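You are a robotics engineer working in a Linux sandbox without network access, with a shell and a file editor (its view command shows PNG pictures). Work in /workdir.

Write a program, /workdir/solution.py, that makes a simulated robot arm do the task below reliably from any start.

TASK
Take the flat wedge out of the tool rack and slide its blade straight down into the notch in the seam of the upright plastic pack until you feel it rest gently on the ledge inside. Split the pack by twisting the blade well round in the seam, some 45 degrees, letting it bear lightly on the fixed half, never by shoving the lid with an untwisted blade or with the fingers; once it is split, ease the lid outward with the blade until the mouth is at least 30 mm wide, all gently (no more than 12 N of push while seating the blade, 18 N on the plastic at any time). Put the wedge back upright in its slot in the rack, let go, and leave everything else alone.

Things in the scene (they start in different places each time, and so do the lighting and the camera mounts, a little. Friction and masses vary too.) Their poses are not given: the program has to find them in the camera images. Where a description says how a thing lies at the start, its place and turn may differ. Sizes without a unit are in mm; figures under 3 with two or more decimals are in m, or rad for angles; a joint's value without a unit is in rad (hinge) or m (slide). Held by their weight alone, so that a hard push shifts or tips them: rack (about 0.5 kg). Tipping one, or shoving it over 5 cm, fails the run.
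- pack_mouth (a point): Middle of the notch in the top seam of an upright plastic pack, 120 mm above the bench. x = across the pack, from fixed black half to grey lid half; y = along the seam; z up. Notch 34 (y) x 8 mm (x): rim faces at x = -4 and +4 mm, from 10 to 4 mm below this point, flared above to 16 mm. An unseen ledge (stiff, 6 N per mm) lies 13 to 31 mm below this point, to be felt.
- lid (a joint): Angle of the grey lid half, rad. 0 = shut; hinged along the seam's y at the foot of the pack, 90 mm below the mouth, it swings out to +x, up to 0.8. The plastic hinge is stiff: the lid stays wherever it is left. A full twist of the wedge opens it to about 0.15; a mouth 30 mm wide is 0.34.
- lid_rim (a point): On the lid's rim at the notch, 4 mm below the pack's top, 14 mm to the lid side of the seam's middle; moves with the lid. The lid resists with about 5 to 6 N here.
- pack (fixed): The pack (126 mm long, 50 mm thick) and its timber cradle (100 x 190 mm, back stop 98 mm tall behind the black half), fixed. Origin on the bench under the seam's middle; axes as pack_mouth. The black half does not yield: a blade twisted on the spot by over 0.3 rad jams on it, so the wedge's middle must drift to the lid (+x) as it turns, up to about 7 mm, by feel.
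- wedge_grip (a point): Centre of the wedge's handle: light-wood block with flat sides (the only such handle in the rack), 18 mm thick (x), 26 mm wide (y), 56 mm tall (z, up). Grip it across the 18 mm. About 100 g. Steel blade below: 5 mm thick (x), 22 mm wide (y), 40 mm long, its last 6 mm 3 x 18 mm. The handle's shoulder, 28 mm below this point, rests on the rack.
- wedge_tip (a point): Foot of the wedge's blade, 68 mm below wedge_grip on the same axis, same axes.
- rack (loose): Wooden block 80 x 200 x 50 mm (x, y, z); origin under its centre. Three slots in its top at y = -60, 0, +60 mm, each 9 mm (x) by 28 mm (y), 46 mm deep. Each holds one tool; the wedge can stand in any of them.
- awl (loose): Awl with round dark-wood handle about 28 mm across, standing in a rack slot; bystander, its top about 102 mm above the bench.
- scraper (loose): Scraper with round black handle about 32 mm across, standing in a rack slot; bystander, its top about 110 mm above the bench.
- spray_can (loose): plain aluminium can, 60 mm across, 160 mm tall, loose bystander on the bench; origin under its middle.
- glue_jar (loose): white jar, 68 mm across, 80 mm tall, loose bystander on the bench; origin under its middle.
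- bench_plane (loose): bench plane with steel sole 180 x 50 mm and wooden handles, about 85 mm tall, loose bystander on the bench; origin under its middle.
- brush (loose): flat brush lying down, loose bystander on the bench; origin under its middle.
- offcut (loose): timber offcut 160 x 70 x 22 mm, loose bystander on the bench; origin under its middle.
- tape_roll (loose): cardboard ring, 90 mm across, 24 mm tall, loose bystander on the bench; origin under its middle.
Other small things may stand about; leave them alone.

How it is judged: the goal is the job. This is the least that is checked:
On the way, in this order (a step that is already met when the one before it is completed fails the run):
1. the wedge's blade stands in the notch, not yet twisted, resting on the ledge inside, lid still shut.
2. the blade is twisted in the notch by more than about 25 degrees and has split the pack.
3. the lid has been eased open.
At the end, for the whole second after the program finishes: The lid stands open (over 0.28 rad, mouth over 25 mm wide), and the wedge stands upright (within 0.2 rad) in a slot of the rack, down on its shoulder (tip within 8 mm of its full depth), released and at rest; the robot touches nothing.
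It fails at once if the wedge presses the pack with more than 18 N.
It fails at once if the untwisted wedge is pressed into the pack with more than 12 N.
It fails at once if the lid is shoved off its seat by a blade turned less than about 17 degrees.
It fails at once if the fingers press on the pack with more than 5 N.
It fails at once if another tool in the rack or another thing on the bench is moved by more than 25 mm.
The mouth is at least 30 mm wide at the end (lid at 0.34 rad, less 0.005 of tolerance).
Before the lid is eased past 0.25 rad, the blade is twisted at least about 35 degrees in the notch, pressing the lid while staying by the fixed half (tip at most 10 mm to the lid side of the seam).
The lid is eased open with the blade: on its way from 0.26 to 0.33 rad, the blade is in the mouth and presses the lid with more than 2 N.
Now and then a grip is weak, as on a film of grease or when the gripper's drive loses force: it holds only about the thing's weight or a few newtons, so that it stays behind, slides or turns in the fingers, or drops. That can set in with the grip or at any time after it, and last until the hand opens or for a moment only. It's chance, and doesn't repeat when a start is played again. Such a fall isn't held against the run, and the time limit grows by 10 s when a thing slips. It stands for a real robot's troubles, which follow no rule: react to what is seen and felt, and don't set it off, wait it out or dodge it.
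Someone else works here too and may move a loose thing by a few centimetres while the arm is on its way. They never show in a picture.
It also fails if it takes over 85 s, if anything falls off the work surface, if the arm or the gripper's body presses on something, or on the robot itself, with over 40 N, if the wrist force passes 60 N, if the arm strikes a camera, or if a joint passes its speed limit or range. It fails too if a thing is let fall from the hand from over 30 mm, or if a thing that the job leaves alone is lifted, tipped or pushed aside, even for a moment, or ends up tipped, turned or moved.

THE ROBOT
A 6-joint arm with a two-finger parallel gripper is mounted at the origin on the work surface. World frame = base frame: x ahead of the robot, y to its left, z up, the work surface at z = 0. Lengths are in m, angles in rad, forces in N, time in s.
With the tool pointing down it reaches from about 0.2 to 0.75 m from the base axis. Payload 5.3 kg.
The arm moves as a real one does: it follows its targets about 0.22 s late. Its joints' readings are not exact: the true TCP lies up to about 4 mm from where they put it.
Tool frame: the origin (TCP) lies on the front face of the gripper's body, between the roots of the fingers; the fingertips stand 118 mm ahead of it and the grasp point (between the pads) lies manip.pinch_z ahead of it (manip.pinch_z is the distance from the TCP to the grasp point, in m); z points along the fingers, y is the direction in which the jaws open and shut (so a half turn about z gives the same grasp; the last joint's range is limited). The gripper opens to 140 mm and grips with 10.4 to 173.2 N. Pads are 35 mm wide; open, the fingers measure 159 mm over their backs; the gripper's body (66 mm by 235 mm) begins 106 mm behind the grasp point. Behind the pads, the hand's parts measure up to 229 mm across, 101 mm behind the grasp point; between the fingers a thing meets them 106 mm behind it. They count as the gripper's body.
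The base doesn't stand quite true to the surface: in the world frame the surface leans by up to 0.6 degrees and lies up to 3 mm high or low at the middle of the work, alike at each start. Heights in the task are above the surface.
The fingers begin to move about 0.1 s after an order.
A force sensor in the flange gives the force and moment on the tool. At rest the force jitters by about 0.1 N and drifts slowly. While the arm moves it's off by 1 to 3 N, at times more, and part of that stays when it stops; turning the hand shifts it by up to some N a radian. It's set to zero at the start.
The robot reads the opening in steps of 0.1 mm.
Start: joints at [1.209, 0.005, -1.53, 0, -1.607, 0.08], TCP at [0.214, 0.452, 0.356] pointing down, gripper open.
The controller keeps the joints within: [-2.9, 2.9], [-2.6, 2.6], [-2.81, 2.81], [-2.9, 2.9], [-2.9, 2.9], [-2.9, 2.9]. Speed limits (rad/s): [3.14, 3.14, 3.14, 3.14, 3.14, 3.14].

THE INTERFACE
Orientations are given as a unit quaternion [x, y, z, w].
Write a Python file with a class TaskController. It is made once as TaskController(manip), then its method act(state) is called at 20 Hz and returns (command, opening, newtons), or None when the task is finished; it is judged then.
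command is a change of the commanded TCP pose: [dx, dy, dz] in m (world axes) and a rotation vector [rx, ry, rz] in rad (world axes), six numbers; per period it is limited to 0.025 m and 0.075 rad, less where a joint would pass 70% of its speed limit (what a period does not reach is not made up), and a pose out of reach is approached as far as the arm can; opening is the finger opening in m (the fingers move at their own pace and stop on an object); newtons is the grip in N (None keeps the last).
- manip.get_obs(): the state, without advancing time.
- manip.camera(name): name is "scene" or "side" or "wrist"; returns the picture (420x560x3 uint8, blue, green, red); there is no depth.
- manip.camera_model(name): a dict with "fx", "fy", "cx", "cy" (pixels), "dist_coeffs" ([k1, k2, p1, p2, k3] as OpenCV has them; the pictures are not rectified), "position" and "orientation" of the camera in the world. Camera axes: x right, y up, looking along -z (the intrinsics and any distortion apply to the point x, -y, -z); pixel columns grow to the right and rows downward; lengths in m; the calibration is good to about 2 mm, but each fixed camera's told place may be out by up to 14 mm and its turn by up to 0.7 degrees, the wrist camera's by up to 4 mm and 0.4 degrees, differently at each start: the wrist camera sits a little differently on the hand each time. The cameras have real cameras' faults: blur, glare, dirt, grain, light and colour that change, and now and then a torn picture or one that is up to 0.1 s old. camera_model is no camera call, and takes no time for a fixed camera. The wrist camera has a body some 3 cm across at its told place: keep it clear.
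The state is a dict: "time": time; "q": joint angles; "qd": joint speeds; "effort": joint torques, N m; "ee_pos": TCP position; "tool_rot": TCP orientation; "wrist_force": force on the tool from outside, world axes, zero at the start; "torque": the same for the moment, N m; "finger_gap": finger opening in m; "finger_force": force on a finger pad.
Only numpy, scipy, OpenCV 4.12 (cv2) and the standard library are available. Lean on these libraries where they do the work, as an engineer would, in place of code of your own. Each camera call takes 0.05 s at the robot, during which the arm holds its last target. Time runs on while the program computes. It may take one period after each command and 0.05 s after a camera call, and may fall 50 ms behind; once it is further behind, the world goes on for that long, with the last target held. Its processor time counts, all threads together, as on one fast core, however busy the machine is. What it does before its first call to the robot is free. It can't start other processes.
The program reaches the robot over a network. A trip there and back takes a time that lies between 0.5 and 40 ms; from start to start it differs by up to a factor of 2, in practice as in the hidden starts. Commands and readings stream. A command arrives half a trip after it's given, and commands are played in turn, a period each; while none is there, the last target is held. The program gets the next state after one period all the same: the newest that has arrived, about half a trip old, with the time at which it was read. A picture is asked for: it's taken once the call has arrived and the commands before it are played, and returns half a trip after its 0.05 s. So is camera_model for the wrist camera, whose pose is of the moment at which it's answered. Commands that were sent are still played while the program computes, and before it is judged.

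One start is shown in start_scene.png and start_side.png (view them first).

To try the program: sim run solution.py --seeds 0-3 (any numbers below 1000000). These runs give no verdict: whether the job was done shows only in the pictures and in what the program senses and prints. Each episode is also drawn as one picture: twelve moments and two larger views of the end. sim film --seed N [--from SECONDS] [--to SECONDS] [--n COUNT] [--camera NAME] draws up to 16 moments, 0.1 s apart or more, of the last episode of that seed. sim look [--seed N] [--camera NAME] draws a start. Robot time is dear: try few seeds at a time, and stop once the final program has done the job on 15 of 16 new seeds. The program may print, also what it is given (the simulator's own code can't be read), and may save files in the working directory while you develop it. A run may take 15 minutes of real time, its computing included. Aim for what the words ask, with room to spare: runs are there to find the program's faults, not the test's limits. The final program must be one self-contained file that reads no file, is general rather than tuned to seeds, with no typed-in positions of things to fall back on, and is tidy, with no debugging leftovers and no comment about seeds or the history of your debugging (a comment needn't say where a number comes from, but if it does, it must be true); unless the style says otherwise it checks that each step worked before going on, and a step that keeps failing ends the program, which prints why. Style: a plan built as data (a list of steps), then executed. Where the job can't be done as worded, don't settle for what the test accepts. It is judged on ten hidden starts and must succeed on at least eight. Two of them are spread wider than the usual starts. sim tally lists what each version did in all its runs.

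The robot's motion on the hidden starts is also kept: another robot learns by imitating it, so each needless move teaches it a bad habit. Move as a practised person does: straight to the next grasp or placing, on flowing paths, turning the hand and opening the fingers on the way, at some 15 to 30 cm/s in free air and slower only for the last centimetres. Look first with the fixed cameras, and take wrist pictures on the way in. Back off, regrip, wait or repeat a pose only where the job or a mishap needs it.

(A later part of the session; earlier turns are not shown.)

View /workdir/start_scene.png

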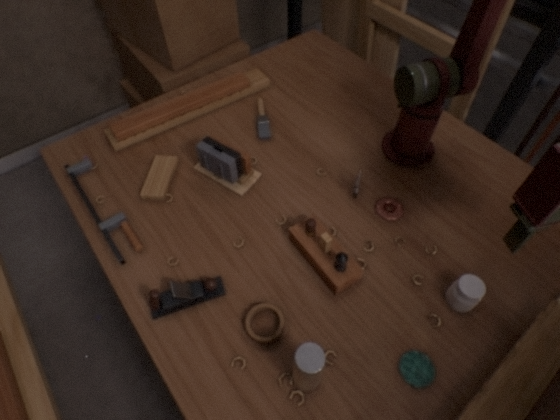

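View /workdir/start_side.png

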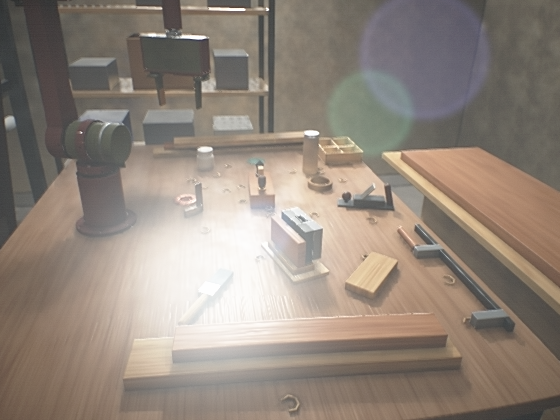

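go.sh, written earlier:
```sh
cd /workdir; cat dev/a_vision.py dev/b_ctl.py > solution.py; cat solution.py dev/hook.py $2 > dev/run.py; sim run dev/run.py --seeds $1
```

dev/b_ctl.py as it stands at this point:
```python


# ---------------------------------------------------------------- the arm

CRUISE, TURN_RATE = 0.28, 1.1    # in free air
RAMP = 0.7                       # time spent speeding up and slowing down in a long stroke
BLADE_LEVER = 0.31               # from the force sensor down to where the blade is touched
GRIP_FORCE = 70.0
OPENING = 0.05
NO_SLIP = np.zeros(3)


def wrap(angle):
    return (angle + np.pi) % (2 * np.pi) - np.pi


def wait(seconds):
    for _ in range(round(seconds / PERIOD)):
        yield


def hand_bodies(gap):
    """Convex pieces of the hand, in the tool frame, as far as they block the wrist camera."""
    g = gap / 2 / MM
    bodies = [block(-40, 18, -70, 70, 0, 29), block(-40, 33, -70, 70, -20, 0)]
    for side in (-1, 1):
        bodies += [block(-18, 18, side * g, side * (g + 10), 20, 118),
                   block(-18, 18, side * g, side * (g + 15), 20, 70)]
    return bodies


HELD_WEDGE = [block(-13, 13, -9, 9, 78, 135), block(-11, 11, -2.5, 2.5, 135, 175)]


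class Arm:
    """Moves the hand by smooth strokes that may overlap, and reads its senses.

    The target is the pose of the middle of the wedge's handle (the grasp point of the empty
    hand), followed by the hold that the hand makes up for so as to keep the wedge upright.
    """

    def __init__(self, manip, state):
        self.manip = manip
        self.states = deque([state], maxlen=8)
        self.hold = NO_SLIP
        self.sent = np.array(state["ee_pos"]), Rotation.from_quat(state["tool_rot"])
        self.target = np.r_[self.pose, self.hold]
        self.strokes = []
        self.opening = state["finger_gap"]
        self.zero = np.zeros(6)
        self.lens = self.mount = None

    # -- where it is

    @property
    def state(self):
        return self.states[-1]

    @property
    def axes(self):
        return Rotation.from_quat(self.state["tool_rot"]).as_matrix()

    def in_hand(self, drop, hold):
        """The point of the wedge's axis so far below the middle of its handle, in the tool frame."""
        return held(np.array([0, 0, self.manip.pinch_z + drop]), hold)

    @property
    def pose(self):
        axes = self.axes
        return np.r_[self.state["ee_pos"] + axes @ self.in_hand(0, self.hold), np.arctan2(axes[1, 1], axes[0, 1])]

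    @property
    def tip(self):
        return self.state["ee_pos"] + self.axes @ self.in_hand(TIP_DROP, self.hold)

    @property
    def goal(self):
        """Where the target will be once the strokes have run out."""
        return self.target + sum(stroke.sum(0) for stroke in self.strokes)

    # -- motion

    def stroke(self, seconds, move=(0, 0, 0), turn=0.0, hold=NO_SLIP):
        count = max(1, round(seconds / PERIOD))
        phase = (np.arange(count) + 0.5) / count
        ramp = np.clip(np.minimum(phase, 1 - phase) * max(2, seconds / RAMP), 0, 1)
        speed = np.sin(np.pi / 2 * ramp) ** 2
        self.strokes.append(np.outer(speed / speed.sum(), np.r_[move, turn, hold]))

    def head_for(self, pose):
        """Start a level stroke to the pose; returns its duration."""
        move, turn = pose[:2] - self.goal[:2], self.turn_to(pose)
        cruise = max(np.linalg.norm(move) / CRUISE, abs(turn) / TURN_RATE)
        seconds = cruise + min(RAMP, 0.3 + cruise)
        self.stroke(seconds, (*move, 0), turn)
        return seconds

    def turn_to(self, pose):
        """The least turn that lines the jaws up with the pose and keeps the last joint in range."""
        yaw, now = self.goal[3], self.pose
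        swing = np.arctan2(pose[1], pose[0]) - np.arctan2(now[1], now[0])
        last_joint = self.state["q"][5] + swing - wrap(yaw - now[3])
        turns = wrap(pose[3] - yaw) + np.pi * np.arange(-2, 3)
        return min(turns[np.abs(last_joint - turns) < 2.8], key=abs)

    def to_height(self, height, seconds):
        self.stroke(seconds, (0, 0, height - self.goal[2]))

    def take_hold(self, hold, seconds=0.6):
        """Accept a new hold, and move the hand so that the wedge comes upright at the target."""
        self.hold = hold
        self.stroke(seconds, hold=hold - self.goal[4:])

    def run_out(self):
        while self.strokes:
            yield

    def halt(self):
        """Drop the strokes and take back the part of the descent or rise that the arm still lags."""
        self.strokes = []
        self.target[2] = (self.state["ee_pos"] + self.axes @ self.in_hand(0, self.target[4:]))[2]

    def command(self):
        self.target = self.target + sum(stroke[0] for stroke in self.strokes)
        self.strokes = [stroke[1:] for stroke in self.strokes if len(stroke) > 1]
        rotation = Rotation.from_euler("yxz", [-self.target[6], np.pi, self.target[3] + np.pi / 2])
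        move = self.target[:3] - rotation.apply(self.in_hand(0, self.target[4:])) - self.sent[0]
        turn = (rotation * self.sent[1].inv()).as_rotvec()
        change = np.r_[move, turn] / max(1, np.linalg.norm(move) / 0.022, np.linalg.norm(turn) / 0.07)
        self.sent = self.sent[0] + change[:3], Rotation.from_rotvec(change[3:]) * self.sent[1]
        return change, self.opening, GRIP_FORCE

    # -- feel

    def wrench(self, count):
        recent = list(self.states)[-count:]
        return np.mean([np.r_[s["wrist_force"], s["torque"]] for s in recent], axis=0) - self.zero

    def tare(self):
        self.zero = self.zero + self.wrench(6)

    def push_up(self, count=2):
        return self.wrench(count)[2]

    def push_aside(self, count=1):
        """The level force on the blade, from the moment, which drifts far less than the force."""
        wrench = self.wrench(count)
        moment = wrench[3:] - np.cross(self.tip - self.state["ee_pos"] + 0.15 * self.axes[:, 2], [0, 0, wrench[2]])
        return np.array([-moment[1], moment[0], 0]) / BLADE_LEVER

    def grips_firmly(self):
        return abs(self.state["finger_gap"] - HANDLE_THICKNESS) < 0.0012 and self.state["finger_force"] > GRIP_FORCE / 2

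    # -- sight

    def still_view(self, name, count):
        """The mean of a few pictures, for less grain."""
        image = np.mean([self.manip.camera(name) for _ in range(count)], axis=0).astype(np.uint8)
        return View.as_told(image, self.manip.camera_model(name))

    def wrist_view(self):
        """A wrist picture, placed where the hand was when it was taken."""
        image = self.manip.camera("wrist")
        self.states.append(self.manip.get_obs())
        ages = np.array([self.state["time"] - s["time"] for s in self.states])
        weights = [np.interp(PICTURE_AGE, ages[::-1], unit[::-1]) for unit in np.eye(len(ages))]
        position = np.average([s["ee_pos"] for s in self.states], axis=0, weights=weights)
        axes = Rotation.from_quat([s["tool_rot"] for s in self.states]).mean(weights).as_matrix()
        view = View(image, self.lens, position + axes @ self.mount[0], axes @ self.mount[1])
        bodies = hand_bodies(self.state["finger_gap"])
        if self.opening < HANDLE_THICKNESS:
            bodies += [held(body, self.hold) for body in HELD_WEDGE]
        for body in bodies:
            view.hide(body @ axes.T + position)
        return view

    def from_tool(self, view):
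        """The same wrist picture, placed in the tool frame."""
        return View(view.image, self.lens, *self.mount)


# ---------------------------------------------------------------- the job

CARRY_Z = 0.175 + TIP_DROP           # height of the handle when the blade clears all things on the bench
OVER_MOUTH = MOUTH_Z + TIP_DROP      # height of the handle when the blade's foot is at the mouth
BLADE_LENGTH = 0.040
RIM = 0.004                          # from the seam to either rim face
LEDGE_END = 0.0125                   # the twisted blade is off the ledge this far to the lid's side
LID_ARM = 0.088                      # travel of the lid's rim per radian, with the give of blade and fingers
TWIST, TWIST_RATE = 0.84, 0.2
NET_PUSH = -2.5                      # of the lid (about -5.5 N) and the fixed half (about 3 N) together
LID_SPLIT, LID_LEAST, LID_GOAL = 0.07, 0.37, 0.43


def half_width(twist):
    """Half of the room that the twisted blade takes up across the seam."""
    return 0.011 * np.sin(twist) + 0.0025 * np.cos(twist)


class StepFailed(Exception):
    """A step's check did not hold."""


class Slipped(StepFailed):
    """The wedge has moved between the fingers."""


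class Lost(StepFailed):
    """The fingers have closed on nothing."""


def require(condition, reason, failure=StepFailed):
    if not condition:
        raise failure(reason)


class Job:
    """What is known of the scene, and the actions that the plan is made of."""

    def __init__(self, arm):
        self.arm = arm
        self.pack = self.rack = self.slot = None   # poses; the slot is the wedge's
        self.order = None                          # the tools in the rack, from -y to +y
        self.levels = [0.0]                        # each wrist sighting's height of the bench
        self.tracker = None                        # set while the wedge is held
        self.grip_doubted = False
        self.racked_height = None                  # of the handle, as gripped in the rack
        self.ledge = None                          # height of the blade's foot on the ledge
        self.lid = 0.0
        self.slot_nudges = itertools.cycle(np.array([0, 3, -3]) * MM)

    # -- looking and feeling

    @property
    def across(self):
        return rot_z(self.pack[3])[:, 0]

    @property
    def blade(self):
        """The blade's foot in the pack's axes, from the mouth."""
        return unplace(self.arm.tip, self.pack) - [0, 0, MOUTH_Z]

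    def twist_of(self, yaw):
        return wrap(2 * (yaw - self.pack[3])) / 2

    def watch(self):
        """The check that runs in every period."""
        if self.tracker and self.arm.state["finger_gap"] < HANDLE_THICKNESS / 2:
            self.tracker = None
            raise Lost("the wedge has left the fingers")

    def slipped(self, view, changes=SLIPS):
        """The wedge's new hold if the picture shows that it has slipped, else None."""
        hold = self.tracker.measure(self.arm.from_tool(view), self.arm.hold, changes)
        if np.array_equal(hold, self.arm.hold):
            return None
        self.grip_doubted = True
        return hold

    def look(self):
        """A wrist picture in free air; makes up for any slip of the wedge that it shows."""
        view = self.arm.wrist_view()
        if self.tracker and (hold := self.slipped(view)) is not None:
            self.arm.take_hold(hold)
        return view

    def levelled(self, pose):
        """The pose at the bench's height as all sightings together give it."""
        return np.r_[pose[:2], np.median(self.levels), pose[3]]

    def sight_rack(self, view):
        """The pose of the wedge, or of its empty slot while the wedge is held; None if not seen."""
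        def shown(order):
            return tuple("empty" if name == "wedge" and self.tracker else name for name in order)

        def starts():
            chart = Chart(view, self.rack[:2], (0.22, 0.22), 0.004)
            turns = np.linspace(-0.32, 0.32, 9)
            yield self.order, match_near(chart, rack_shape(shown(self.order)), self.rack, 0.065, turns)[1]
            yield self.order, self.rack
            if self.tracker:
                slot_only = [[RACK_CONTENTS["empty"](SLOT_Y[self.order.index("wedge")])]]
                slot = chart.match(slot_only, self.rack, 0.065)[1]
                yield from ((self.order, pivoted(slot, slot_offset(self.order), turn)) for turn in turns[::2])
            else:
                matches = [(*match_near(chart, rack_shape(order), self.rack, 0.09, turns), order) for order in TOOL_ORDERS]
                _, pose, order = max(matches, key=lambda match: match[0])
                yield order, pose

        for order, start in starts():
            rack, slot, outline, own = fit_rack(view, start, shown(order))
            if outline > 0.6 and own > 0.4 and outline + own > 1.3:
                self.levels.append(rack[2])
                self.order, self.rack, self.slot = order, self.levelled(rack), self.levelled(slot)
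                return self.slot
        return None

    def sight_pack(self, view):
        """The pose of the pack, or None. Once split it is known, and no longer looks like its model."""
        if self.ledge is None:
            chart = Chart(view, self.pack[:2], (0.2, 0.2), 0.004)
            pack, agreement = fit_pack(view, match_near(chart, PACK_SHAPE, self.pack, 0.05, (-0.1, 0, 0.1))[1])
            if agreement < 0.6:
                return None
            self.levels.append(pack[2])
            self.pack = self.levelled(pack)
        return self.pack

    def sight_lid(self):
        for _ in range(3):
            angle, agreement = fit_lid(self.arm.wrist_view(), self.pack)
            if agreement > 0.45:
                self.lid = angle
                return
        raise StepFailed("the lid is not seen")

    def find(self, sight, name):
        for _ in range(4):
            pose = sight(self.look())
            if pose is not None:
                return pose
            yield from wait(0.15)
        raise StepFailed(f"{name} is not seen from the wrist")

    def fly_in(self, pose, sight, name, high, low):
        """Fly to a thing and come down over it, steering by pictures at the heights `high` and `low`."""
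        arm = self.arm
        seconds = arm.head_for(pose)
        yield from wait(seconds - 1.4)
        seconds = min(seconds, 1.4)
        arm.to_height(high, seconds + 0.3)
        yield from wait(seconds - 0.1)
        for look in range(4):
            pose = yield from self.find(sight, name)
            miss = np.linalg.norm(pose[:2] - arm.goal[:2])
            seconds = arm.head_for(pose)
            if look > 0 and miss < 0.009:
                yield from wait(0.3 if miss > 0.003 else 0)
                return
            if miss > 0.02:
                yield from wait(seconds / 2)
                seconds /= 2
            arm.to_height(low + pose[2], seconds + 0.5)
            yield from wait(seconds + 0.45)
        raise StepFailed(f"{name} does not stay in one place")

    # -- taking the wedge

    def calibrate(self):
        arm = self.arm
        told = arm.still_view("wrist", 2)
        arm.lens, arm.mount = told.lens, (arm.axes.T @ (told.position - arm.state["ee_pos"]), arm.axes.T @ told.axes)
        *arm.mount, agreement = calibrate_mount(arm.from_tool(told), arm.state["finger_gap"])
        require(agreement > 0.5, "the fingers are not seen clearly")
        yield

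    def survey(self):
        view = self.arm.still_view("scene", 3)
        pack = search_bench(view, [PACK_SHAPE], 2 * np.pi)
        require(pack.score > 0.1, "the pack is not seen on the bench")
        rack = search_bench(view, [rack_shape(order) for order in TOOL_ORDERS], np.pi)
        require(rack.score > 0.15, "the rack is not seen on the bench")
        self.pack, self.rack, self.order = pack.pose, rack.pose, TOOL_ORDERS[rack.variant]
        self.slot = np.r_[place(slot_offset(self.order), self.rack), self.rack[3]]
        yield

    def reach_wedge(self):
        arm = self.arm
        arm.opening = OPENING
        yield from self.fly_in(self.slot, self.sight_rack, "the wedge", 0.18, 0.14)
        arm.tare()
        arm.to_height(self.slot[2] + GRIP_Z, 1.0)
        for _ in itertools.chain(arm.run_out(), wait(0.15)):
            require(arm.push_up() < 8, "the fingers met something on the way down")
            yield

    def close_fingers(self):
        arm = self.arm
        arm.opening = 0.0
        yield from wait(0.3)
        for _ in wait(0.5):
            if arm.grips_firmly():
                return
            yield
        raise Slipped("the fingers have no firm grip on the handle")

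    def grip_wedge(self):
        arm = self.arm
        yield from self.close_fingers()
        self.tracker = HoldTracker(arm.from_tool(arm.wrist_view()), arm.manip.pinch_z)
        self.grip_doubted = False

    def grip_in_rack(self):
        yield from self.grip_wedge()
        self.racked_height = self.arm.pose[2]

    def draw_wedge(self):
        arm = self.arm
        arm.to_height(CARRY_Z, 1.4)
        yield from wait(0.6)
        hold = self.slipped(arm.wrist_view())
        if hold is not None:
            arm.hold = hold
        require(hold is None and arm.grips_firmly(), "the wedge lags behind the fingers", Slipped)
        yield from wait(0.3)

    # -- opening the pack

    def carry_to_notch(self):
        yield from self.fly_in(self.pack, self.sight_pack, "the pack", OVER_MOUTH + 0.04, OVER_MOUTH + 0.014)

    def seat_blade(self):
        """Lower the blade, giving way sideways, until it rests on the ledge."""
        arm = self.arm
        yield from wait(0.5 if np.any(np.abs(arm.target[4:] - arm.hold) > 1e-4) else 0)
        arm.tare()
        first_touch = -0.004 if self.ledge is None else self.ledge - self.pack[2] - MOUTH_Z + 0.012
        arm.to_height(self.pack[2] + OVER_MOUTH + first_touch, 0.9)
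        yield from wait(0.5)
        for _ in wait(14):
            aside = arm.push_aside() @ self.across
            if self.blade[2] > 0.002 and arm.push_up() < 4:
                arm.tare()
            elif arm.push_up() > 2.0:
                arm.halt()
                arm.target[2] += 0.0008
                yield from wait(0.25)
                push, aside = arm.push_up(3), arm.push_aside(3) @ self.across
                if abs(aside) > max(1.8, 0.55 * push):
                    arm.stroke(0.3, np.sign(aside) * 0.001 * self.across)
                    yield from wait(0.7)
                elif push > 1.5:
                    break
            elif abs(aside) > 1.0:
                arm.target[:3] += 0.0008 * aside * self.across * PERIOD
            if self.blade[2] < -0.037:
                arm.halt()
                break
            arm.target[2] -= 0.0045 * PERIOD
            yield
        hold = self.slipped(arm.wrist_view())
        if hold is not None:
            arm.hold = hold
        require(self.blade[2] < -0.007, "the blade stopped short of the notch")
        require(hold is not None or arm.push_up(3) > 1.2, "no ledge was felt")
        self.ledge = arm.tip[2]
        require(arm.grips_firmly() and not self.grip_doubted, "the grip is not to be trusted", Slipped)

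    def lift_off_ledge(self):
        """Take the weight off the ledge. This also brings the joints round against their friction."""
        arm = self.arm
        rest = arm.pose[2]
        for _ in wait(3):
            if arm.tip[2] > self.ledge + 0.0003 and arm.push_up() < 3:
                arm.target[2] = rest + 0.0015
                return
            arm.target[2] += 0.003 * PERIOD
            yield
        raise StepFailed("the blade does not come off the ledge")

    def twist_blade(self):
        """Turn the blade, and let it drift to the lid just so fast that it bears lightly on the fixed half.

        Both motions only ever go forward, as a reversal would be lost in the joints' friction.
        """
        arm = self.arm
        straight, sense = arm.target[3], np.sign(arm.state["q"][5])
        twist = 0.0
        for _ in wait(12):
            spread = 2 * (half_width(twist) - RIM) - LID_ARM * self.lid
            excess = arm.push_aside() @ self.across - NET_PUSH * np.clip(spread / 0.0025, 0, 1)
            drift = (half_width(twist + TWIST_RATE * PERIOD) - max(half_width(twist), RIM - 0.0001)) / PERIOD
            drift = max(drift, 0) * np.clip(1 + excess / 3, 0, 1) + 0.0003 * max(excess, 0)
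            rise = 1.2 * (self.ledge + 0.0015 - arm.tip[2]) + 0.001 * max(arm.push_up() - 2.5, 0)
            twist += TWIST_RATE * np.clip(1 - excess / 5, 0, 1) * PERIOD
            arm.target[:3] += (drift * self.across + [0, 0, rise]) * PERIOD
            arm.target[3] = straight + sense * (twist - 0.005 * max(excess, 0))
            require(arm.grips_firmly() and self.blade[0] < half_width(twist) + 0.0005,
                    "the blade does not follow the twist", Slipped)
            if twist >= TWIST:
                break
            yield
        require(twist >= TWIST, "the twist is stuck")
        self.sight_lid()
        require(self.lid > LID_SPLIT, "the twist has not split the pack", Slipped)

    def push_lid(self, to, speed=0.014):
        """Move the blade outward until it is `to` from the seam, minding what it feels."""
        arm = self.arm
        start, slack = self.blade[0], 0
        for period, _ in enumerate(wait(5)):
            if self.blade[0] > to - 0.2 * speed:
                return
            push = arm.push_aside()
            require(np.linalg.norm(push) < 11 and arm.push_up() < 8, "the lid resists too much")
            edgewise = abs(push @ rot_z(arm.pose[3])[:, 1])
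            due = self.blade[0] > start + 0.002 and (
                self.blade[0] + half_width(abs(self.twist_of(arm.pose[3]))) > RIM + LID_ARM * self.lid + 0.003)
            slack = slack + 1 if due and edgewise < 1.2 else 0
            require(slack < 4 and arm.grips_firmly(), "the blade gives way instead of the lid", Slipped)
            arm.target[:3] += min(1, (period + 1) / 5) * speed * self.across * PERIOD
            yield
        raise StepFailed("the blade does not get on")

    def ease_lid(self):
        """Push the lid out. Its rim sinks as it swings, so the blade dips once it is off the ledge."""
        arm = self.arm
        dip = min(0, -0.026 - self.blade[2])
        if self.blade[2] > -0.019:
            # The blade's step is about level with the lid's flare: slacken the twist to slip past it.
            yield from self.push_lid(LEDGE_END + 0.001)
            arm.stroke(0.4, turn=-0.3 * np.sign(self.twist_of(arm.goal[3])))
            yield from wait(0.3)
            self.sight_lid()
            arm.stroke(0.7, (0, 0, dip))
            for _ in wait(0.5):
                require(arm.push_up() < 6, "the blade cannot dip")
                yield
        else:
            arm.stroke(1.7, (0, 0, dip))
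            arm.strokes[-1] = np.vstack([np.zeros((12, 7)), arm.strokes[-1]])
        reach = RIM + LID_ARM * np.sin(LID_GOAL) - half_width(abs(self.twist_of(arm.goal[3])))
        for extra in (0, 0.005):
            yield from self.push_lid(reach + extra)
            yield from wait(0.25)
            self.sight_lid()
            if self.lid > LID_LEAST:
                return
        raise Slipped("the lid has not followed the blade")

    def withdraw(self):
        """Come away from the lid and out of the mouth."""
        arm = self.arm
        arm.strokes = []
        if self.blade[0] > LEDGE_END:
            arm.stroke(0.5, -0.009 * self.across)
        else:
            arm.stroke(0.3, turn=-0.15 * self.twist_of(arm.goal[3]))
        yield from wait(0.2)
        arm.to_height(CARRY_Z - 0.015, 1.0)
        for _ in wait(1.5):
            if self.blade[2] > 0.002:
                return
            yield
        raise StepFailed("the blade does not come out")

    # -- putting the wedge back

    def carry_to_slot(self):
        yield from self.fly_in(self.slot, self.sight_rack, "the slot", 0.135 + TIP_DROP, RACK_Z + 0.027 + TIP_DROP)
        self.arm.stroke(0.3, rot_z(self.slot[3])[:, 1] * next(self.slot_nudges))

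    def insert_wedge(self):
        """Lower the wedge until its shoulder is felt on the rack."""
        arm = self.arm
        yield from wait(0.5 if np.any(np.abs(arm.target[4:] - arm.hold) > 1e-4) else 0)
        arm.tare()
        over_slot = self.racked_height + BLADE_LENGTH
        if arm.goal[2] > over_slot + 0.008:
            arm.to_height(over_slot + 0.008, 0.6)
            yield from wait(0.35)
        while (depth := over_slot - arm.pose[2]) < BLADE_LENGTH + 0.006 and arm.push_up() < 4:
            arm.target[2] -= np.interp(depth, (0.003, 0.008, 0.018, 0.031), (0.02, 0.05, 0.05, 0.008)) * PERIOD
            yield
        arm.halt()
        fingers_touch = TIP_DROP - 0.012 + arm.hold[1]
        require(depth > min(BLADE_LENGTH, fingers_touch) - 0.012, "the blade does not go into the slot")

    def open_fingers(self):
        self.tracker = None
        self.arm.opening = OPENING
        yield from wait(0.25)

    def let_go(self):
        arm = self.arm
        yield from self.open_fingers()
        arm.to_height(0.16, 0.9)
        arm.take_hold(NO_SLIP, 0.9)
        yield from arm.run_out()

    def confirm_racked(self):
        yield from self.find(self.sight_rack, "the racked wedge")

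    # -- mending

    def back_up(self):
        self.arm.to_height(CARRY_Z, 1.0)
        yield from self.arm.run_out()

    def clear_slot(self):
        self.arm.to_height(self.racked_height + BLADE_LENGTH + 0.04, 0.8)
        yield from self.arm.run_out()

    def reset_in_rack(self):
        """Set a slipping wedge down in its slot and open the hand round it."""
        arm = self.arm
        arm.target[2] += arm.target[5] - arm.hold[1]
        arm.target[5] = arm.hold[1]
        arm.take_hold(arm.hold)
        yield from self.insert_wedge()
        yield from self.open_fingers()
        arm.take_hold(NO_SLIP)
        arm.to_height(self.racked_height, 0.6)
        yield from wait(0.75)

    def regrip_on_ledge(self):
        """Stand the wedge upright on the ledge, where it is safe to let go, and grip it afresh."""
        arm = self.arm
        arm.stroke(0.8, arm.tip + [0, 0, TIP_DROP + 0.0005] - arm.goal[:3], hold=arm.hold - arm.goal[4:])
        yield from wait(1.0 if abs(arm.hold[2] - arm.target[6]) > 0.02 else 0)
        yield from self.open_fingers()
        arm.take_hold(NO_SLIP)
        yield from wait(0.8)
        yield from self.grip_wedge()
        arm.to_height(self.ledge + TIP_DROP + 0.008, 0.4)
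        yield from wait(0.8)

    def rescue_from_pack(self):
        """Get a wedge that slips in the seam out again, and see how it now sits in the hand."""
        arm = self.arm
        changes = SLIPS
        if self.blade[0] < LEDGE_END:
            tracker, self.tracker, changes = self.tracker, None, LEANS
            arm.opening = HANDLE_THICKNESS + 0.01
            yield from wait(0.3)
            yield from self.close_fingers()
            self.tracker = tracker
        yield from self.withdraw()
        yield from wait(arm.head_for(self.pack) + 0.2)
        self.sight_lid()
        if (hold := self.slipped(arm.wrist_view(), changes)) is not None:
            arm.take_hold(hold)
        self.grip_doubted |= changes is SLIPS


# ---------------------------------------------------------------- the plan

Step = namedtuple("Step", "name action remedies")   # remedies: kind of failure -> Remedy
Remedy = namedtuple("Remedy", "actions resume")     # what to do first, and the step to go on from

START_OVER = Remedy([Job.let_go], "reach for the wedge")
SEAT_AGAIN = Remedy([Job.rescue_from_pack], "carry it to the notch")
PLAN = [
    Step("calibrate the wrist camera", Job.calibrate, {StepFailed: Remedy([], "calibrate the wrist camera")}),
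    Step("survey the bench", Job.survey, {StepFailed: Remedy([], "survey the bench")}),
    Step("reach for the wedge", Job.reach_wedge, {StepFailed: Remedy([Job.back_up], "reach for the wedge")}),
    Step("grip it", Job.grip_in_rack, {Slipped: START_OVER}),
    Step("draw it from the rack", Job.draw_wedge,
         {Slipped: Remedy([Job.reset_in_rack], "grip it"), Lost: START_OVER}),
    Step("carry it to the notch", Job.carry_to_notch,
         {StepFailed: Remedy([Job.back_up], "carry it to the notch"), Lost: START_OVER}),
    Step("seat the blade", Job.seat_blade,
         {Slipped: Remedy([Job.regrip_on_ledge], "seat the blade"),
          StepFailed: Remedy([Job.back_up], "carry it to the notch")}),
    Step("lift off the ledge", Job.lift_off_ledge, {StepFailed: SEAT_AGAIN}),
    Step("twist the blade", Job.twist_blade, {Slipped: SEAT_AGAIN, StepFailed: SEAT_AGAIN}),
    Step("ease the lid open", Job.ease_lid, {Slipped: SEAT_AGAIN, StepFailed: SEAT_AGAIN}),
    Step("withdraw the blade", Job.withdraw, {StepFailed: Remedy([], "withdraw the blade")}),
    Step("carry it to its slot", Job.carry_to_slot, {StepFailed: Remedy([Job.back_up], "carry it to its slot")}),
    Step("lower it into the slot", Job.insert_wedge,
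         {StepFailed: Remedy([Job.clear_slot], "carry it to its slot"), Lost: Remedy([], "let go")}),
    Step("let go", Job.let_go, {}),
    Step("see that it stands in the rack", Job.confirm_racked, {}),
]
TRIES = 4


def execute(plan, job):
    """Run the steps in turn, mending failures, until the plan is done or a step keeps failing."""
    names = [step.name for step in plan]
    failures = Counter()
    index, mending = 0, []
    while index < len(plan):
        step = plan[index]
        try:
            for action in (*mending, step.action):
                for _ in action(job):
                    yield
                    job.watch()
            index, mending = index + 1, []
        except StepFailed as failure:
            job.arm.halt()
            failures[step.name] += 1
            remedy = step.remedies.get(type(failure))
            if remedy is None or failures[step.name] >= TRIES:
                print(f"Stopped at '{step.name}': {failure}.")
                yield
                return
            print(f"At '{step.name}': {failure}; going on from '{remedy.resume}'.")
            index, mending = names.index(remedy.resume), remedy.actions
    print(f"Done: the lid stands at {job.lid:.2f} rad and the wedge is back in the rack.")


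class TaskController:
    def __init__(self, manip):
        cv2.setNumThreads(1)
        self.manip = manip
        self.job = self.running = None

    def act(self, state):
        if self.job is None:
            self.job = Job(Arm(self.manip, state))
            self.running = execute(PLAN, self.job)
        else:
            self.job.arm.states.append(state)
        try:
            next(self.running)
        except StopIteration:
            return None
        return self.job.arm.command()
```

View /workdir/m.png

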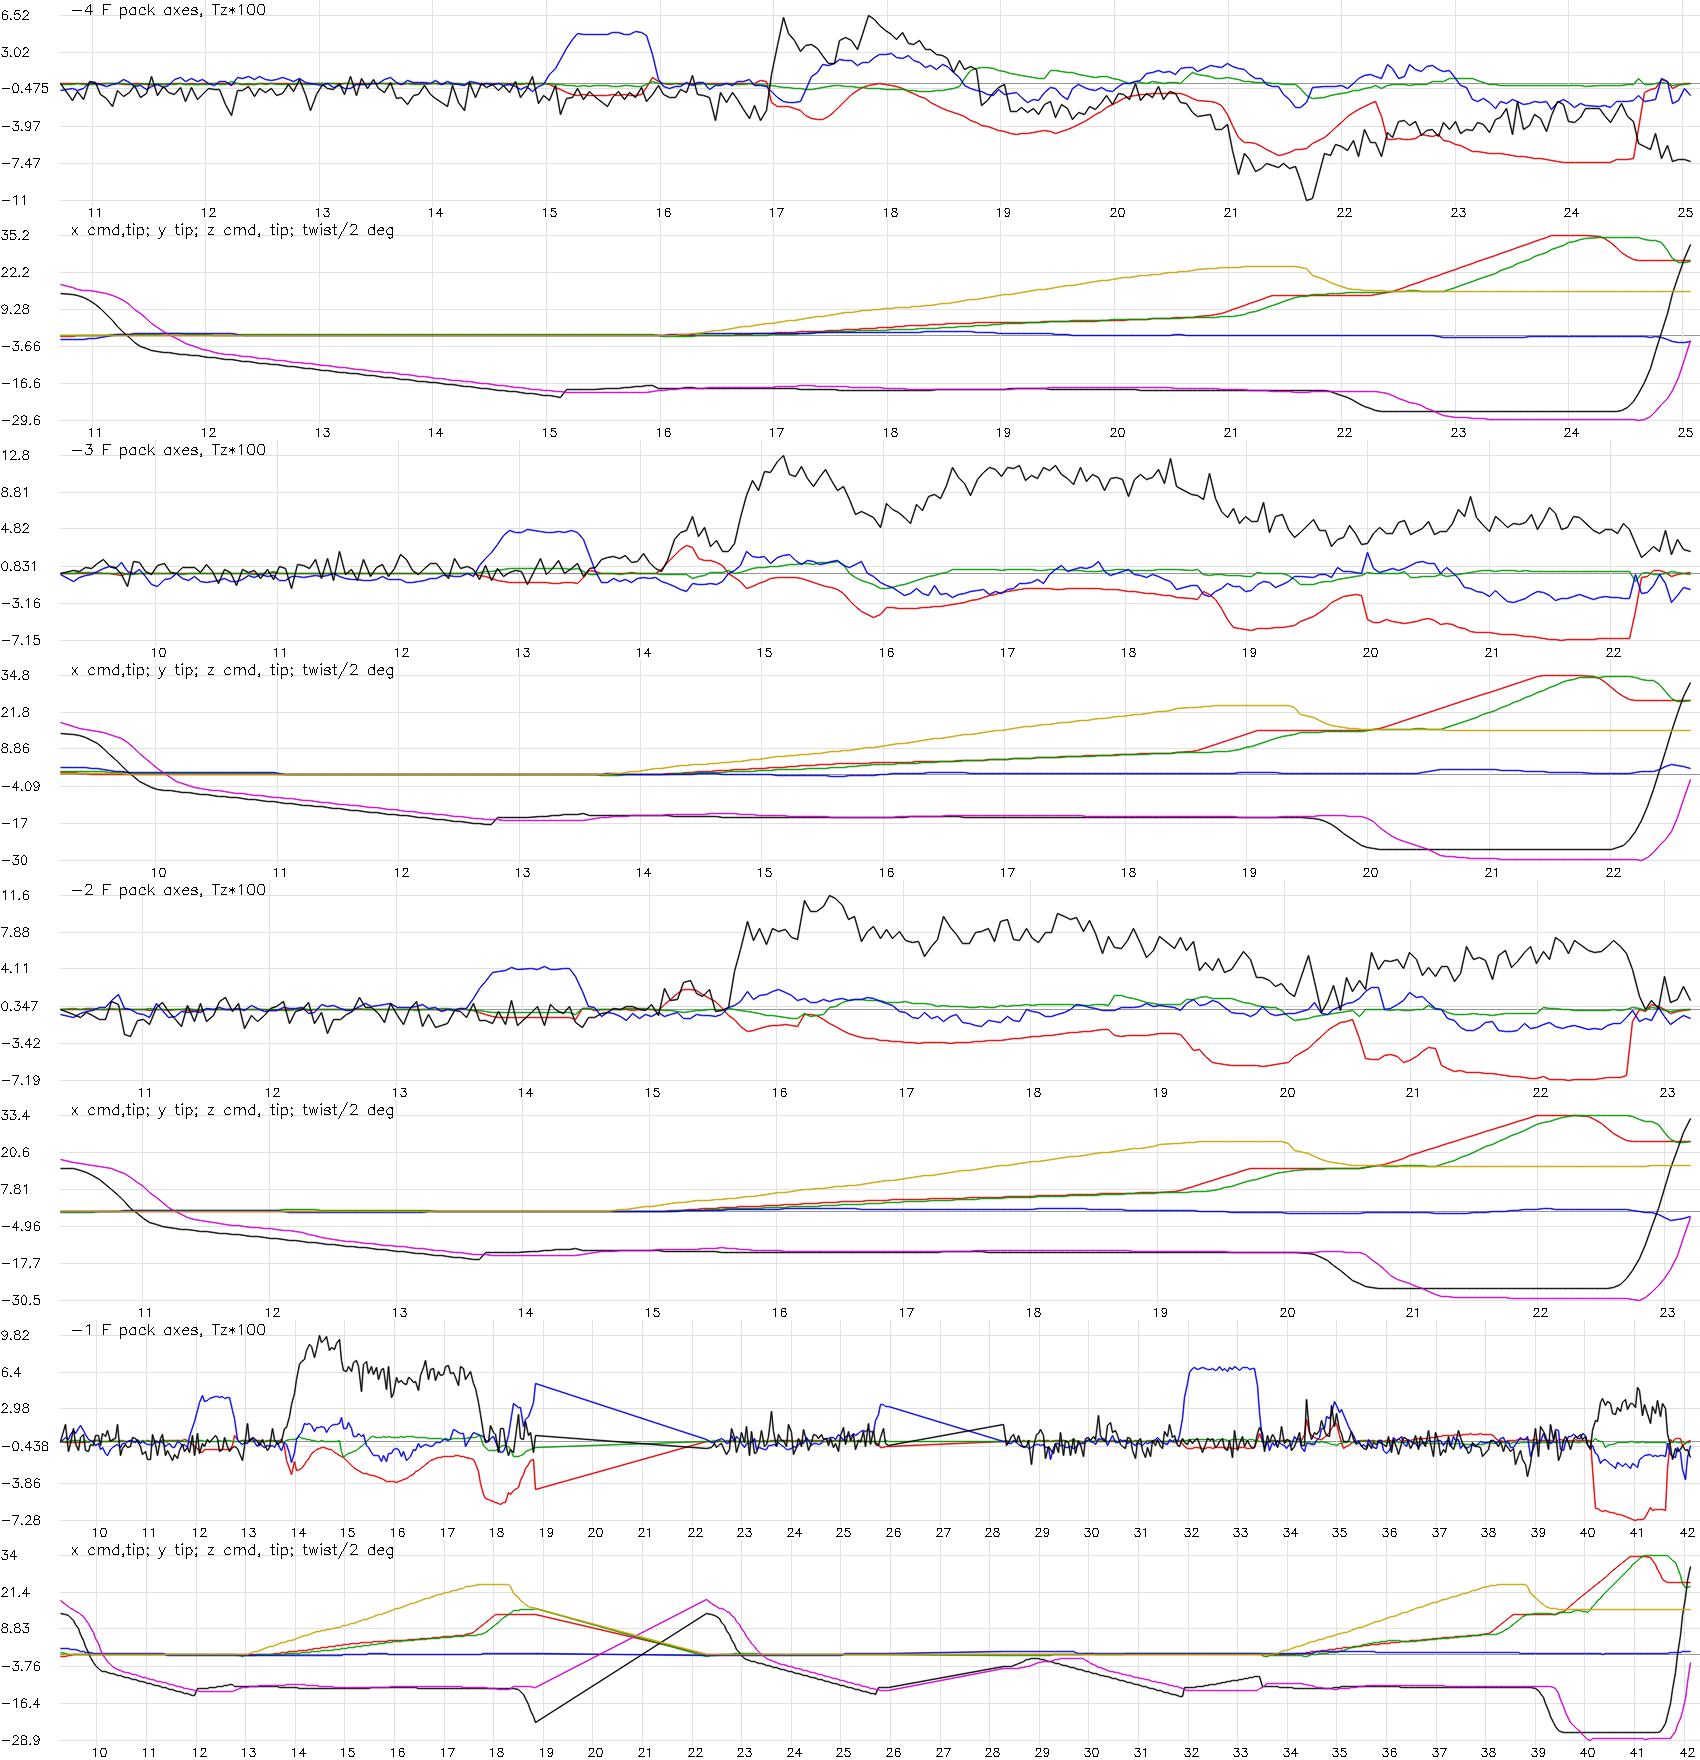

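```bash
cd /workdir; python3 - <<'E'
s=open('dev/b_ctl.py').read()
s=s.replace("turn=0.0, hold=NO_SLIP):\n        count","turn=0.0, hold=NO_SLIP, delay=0.0):\n        count")
s=s.replace("speed = np.sin(np.pi / 2 * ramp) ** 2\n","speed = np.r_[np.zeros(round(delay / PERIOD)), np.sin(np.pi / 2 * ramp) ** 2]\n")
a=s.index("        if self.blade[2] > -0.019:");b=s.index("        reach = RIM +")
s=s[:a]+'''        if self.blade[2] < -0.018:
            arm.stroke(1.7, (0, 0, dip), delay=0.6)
        else:
            # The blade's step would land on the lid's flare, so it lets up on the lid while it dips.
            yield from self.push_lid(LEDGE_END + 0.001)
            arm.stroke(0.3, -0.0035 * self.across, -0.3 * np.sign(self.twist_of(arm.goal[3])))
            for _ in wait(1.0):
                if not arm.strokes and arm.push_aside() @ self.across > -1.5:
                    break
                yield
            arm.stroke(0.6, (0, 0, dip))
            self.sight_lid()
            for _ in wait(0.55):
                require(arm.push_up() < 6, "the blade cannot dip")
                yield
'''+s[b:]
a=s.index("    def rescue_from_pack");b=s.index("# ---------------------------------------------------------------- the plan")
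s=s[:a]+'''    def leave_pack(self, changes=SLIPS):
        """Come out of the seam, and see how far the lid is open and how the wedge sits in the hand."""
        arm = self.arm
        yield from self.withdraw()
        yield from wait(arm.head_for(self.pack) + 0.2)
        self.sight_lid()
        if (hold := self.slipped(arm.wrist_view(), changes)) is not None:
            arm.take_hold(hold)

    def rescue_from_pack(self):
        """Get a slipping wedge out of the seam, with a fresh grip if the ledge is there to bear it."""
        if self.blade[0] < LEDGE_END:
            tracker, self.tracker = self.tracker, None
            self.arm.opening = HANDLE_THICKNESS + 0.01
            yield from wait(0.3)
            yield from self.close_fingers()
            self.tracker = tracker
            yield from self.leave_pack(LEANS)
        else:
            self.grip_doubted = True
            yield from self.leave_pack()


'''+s[b:]
s=s.replace('''SEAT_AGAIN = Remedy([Job.rescue_from_pack], "carry it to the notch")''','''SEAT_AGAIN = {Slipped: Remedy([Job.rescue_from_pack], "carry it to the notch"),
              StepFailed: Remedy([Job.leave_pack], "carry it to the notch")}''').replace("{Slipped: SEAT_AGAIN, StepFailed: SEAT_AGAIN}","SEAT_AGAIN").replace("{StepFailed: SEAT_AGAIN}","SEAT_AGAIN")
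open('dev/b_ctl.py','w').write(s)
E
cat > dev/mis.py <<'E'

# scenario chosen by the rack's y/x so parallel seeds differ
_M={'t':None,'over':False}
def _scn():
    return SCN[int(_CUR[0].job.survey_key)%len(SCN)]
def _mishap(tc,r):
    if _M['over']: return r
    if 'scn' not in _M:
        import os
        for i in range(99):
            try: os.mkdir('/workdir/data/lock_%s_%d'%(TAG,i));break
            except FileExistsError: pass
        _M['scn']=SCN[i%len(SCN)];print('SCENARIO',_M['scn'])
    step,after,gap,dur,spoof=_M['scn']
    if _M['t'] is None and _STEP[0]==step: _M['t']=_now()+after
    if _M['t'] is not None and _now()>=_M['t']:
        if r[1]>.02 or _now()>_M['t']+dur: _M['over']=True;_M['on']=False;return r
        _M['on']=spoof
        return r[0],gap,10.4
    return r
_act=TaskController.act
def _a(s,st):
    if _M.get('on'): st=dict(st,finger_force=70.,true_ff=st['finger_force'])
    return _act(s,st)
TaskController.act=_a
E
cat > dev/mgo.sh <<'E'
cd /workdir; (cat dev/mis.py; echo "TAG='$RANDOM'; SCN=$2") > dev/mis_run.py; bash dev/go.sh $1 dev/mis_run.py
E
bash dev/mgo.sh 9-12 "[('draw_wedge',0,.0186,99,True),('seat_blade',1.5,.0183,99,True),('twist_blade',.5,.01795,99,True),('carry_to_notch',1.0,.0184,.09,True)]" | cut -c1-220
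```

```text
seed 9: ran (8.09 s, 0.44 s of it while the program computed)
  peaks (forces smoothed over 0.04 s; joint_speed as a share of its limit): {'wrist_N': 48.1, 'joint_speed': 0.31}
  printed:
    0.0 SCENARIO ('draw_wedge', 0, 0.0186, 99, True)
    6.2 HOLD [0.     0.017  0.0125]
    6.2 At 'draw it from the rack': the wedge lags behind the fingers; going on from 'grip it'.
    6.7 Stopped at 'grip it': the blade does not go into the slot.
    6.8 048972.pkl r0.9/0.9 r0.9/0.8
seed 10: ran (75.75 s, 0.39 s of it while the program computed)
  peaks (forces smoothed over 0.04 s; joint_speed as a share of its limit): {'wrist_N': 17.13, 'joint_speed': 0.31}
  printed:
    0.0 SCENARIO ('seat_blade', 1.5, 0.0183, 99, True)
    18.6 HOLD [ 0.    -0.022  0.025]
    18.6 At 'seat the blade': the grip is not to be trusted; going on from 'seat the blade'.
    25.8 seat_blade [  0.2113   2.4414 -15.0086] 0.0 3.404
    31.1 twist_blade [  7.7313   2.5606 -13.6352] 0.114 -0.394
    32.9 At 'ease the lid open': the lid resists too much; going on from 'carry it to the notch'.
    40.1 seat_blade [  0.0659   0.4203 -15.0948] 0.163 3.856
    45.4 twist_blade [  7.9152   0.1867 -13.5422] 0.181 -0.332
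    46.9 At 'ease the lid open': the lid resists too much; going on from 'carry it to the notch'.
    54.0 seat_blade [ -0.0107   0.5407 -15.0097] 0.171 3.628
    59.4 twist_blade [  7.9618   0.2142 -13.5298] 0.177 -0.404
    60.6 At 'ease the lid open': the blade cannot dip; going on from 'carry it to the notch'.
    67.8 seat_blade [  0.3235   0.247  -15.0472] 0.164 3.501
    73.1 twist_blade [  7.9926   0.3276 -13.5657] 0.174 -0.528
    74.4 Stopped at 'ease the lid open': the blade cannot dip.
    74.4 049522.pkl r1.0/0.9 r0.9/0.9 p1.0 p1.0 l0.1/0.8 l0.2/1.0 l0.2/1.0 l0.2/0.9 l0.2/1.0 l0.2/1.0 l0.2/0.9 l0.2/1.0 l0.2/1.0 l0.2/0.9 l0.2/0.9
seed 11: ran (21.96 s, 0.39 s of it while the program computed)
  peaks (forces smoothed over 0.04 s; joint_speed as a share of its limit): {'wrist_N': 4.39, 'joint_speed': 0.25}
  printed:
    0.0 SCENARIO ('twist_blade', 0.5, 0.01795, 99, True)
    14.4 seat_blade [  0.3004   0.1717 -22.2534] 0.0 4.496
    19.5 twist_blade [  6.3161  -0.0046 -20.8106] 0.12 -0.604
    19.5 At 'ease the lid open': the blade gives way instead of the lid; going on from 'carry it to the notch'.
    20.6 Stopped at 'carry it to the notch': the fingers have no firm grip on the handle.
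    20.6 049766.pkl r1.0/1.0 r0.9/0.8 p0.9 p1.0 l0.1/0.8
seed 12: ran (38.39 s, 0.47 s of it while the program computed)
  peaks (forces smoothed over 0.04 s; joint_speed as a share of its limit): {'wrist_N': 11.97, 'joint_speed': 0.21}
  printed:
    0.0 SCENARIO ('carry_to_notch', 1.0, 0.0184, 0.09, True)
    8.8 HOLD [0.     0.034  0.0125]
    16.0 At 'seat the blade': the grip is not to be trusted; going on from 'seat the blade'.
    21.8 seat_blade [  0.4201   0.4126 -26.1812] 0.0 3.728
    27.1 twist_blade [  5.9237  -0.6668 -24.8373] 0.115 0.408
    29.2 ease_lid [ 31.45    -0.3146 -26.9604] 0.424 -1.518
    35.8 in 0.086 [-2.2678 -0.6783  0.    ]
    37.0 Done: the lid stands at 0.42 rad and the wedge is back in the rack.
    37.0 049623.pkl r1.0/1.0 r0.7/1.0 p0.8 p1.0 l0.1/1.0 l0.4/0.9 r0.7/0.7 r0.9/0.8 r0.6/0.9
seed 9 drawn, picture: /workdir/pics/film_50_9.png
seed 10 drawn, picture: /workdir/pics/film_50_10.png
seed 11 drawn, picture: /workdir/pics/film_50_11.png
seed 12 drawn, picture: /workdir/pics/film_50_12.png
4 run
```

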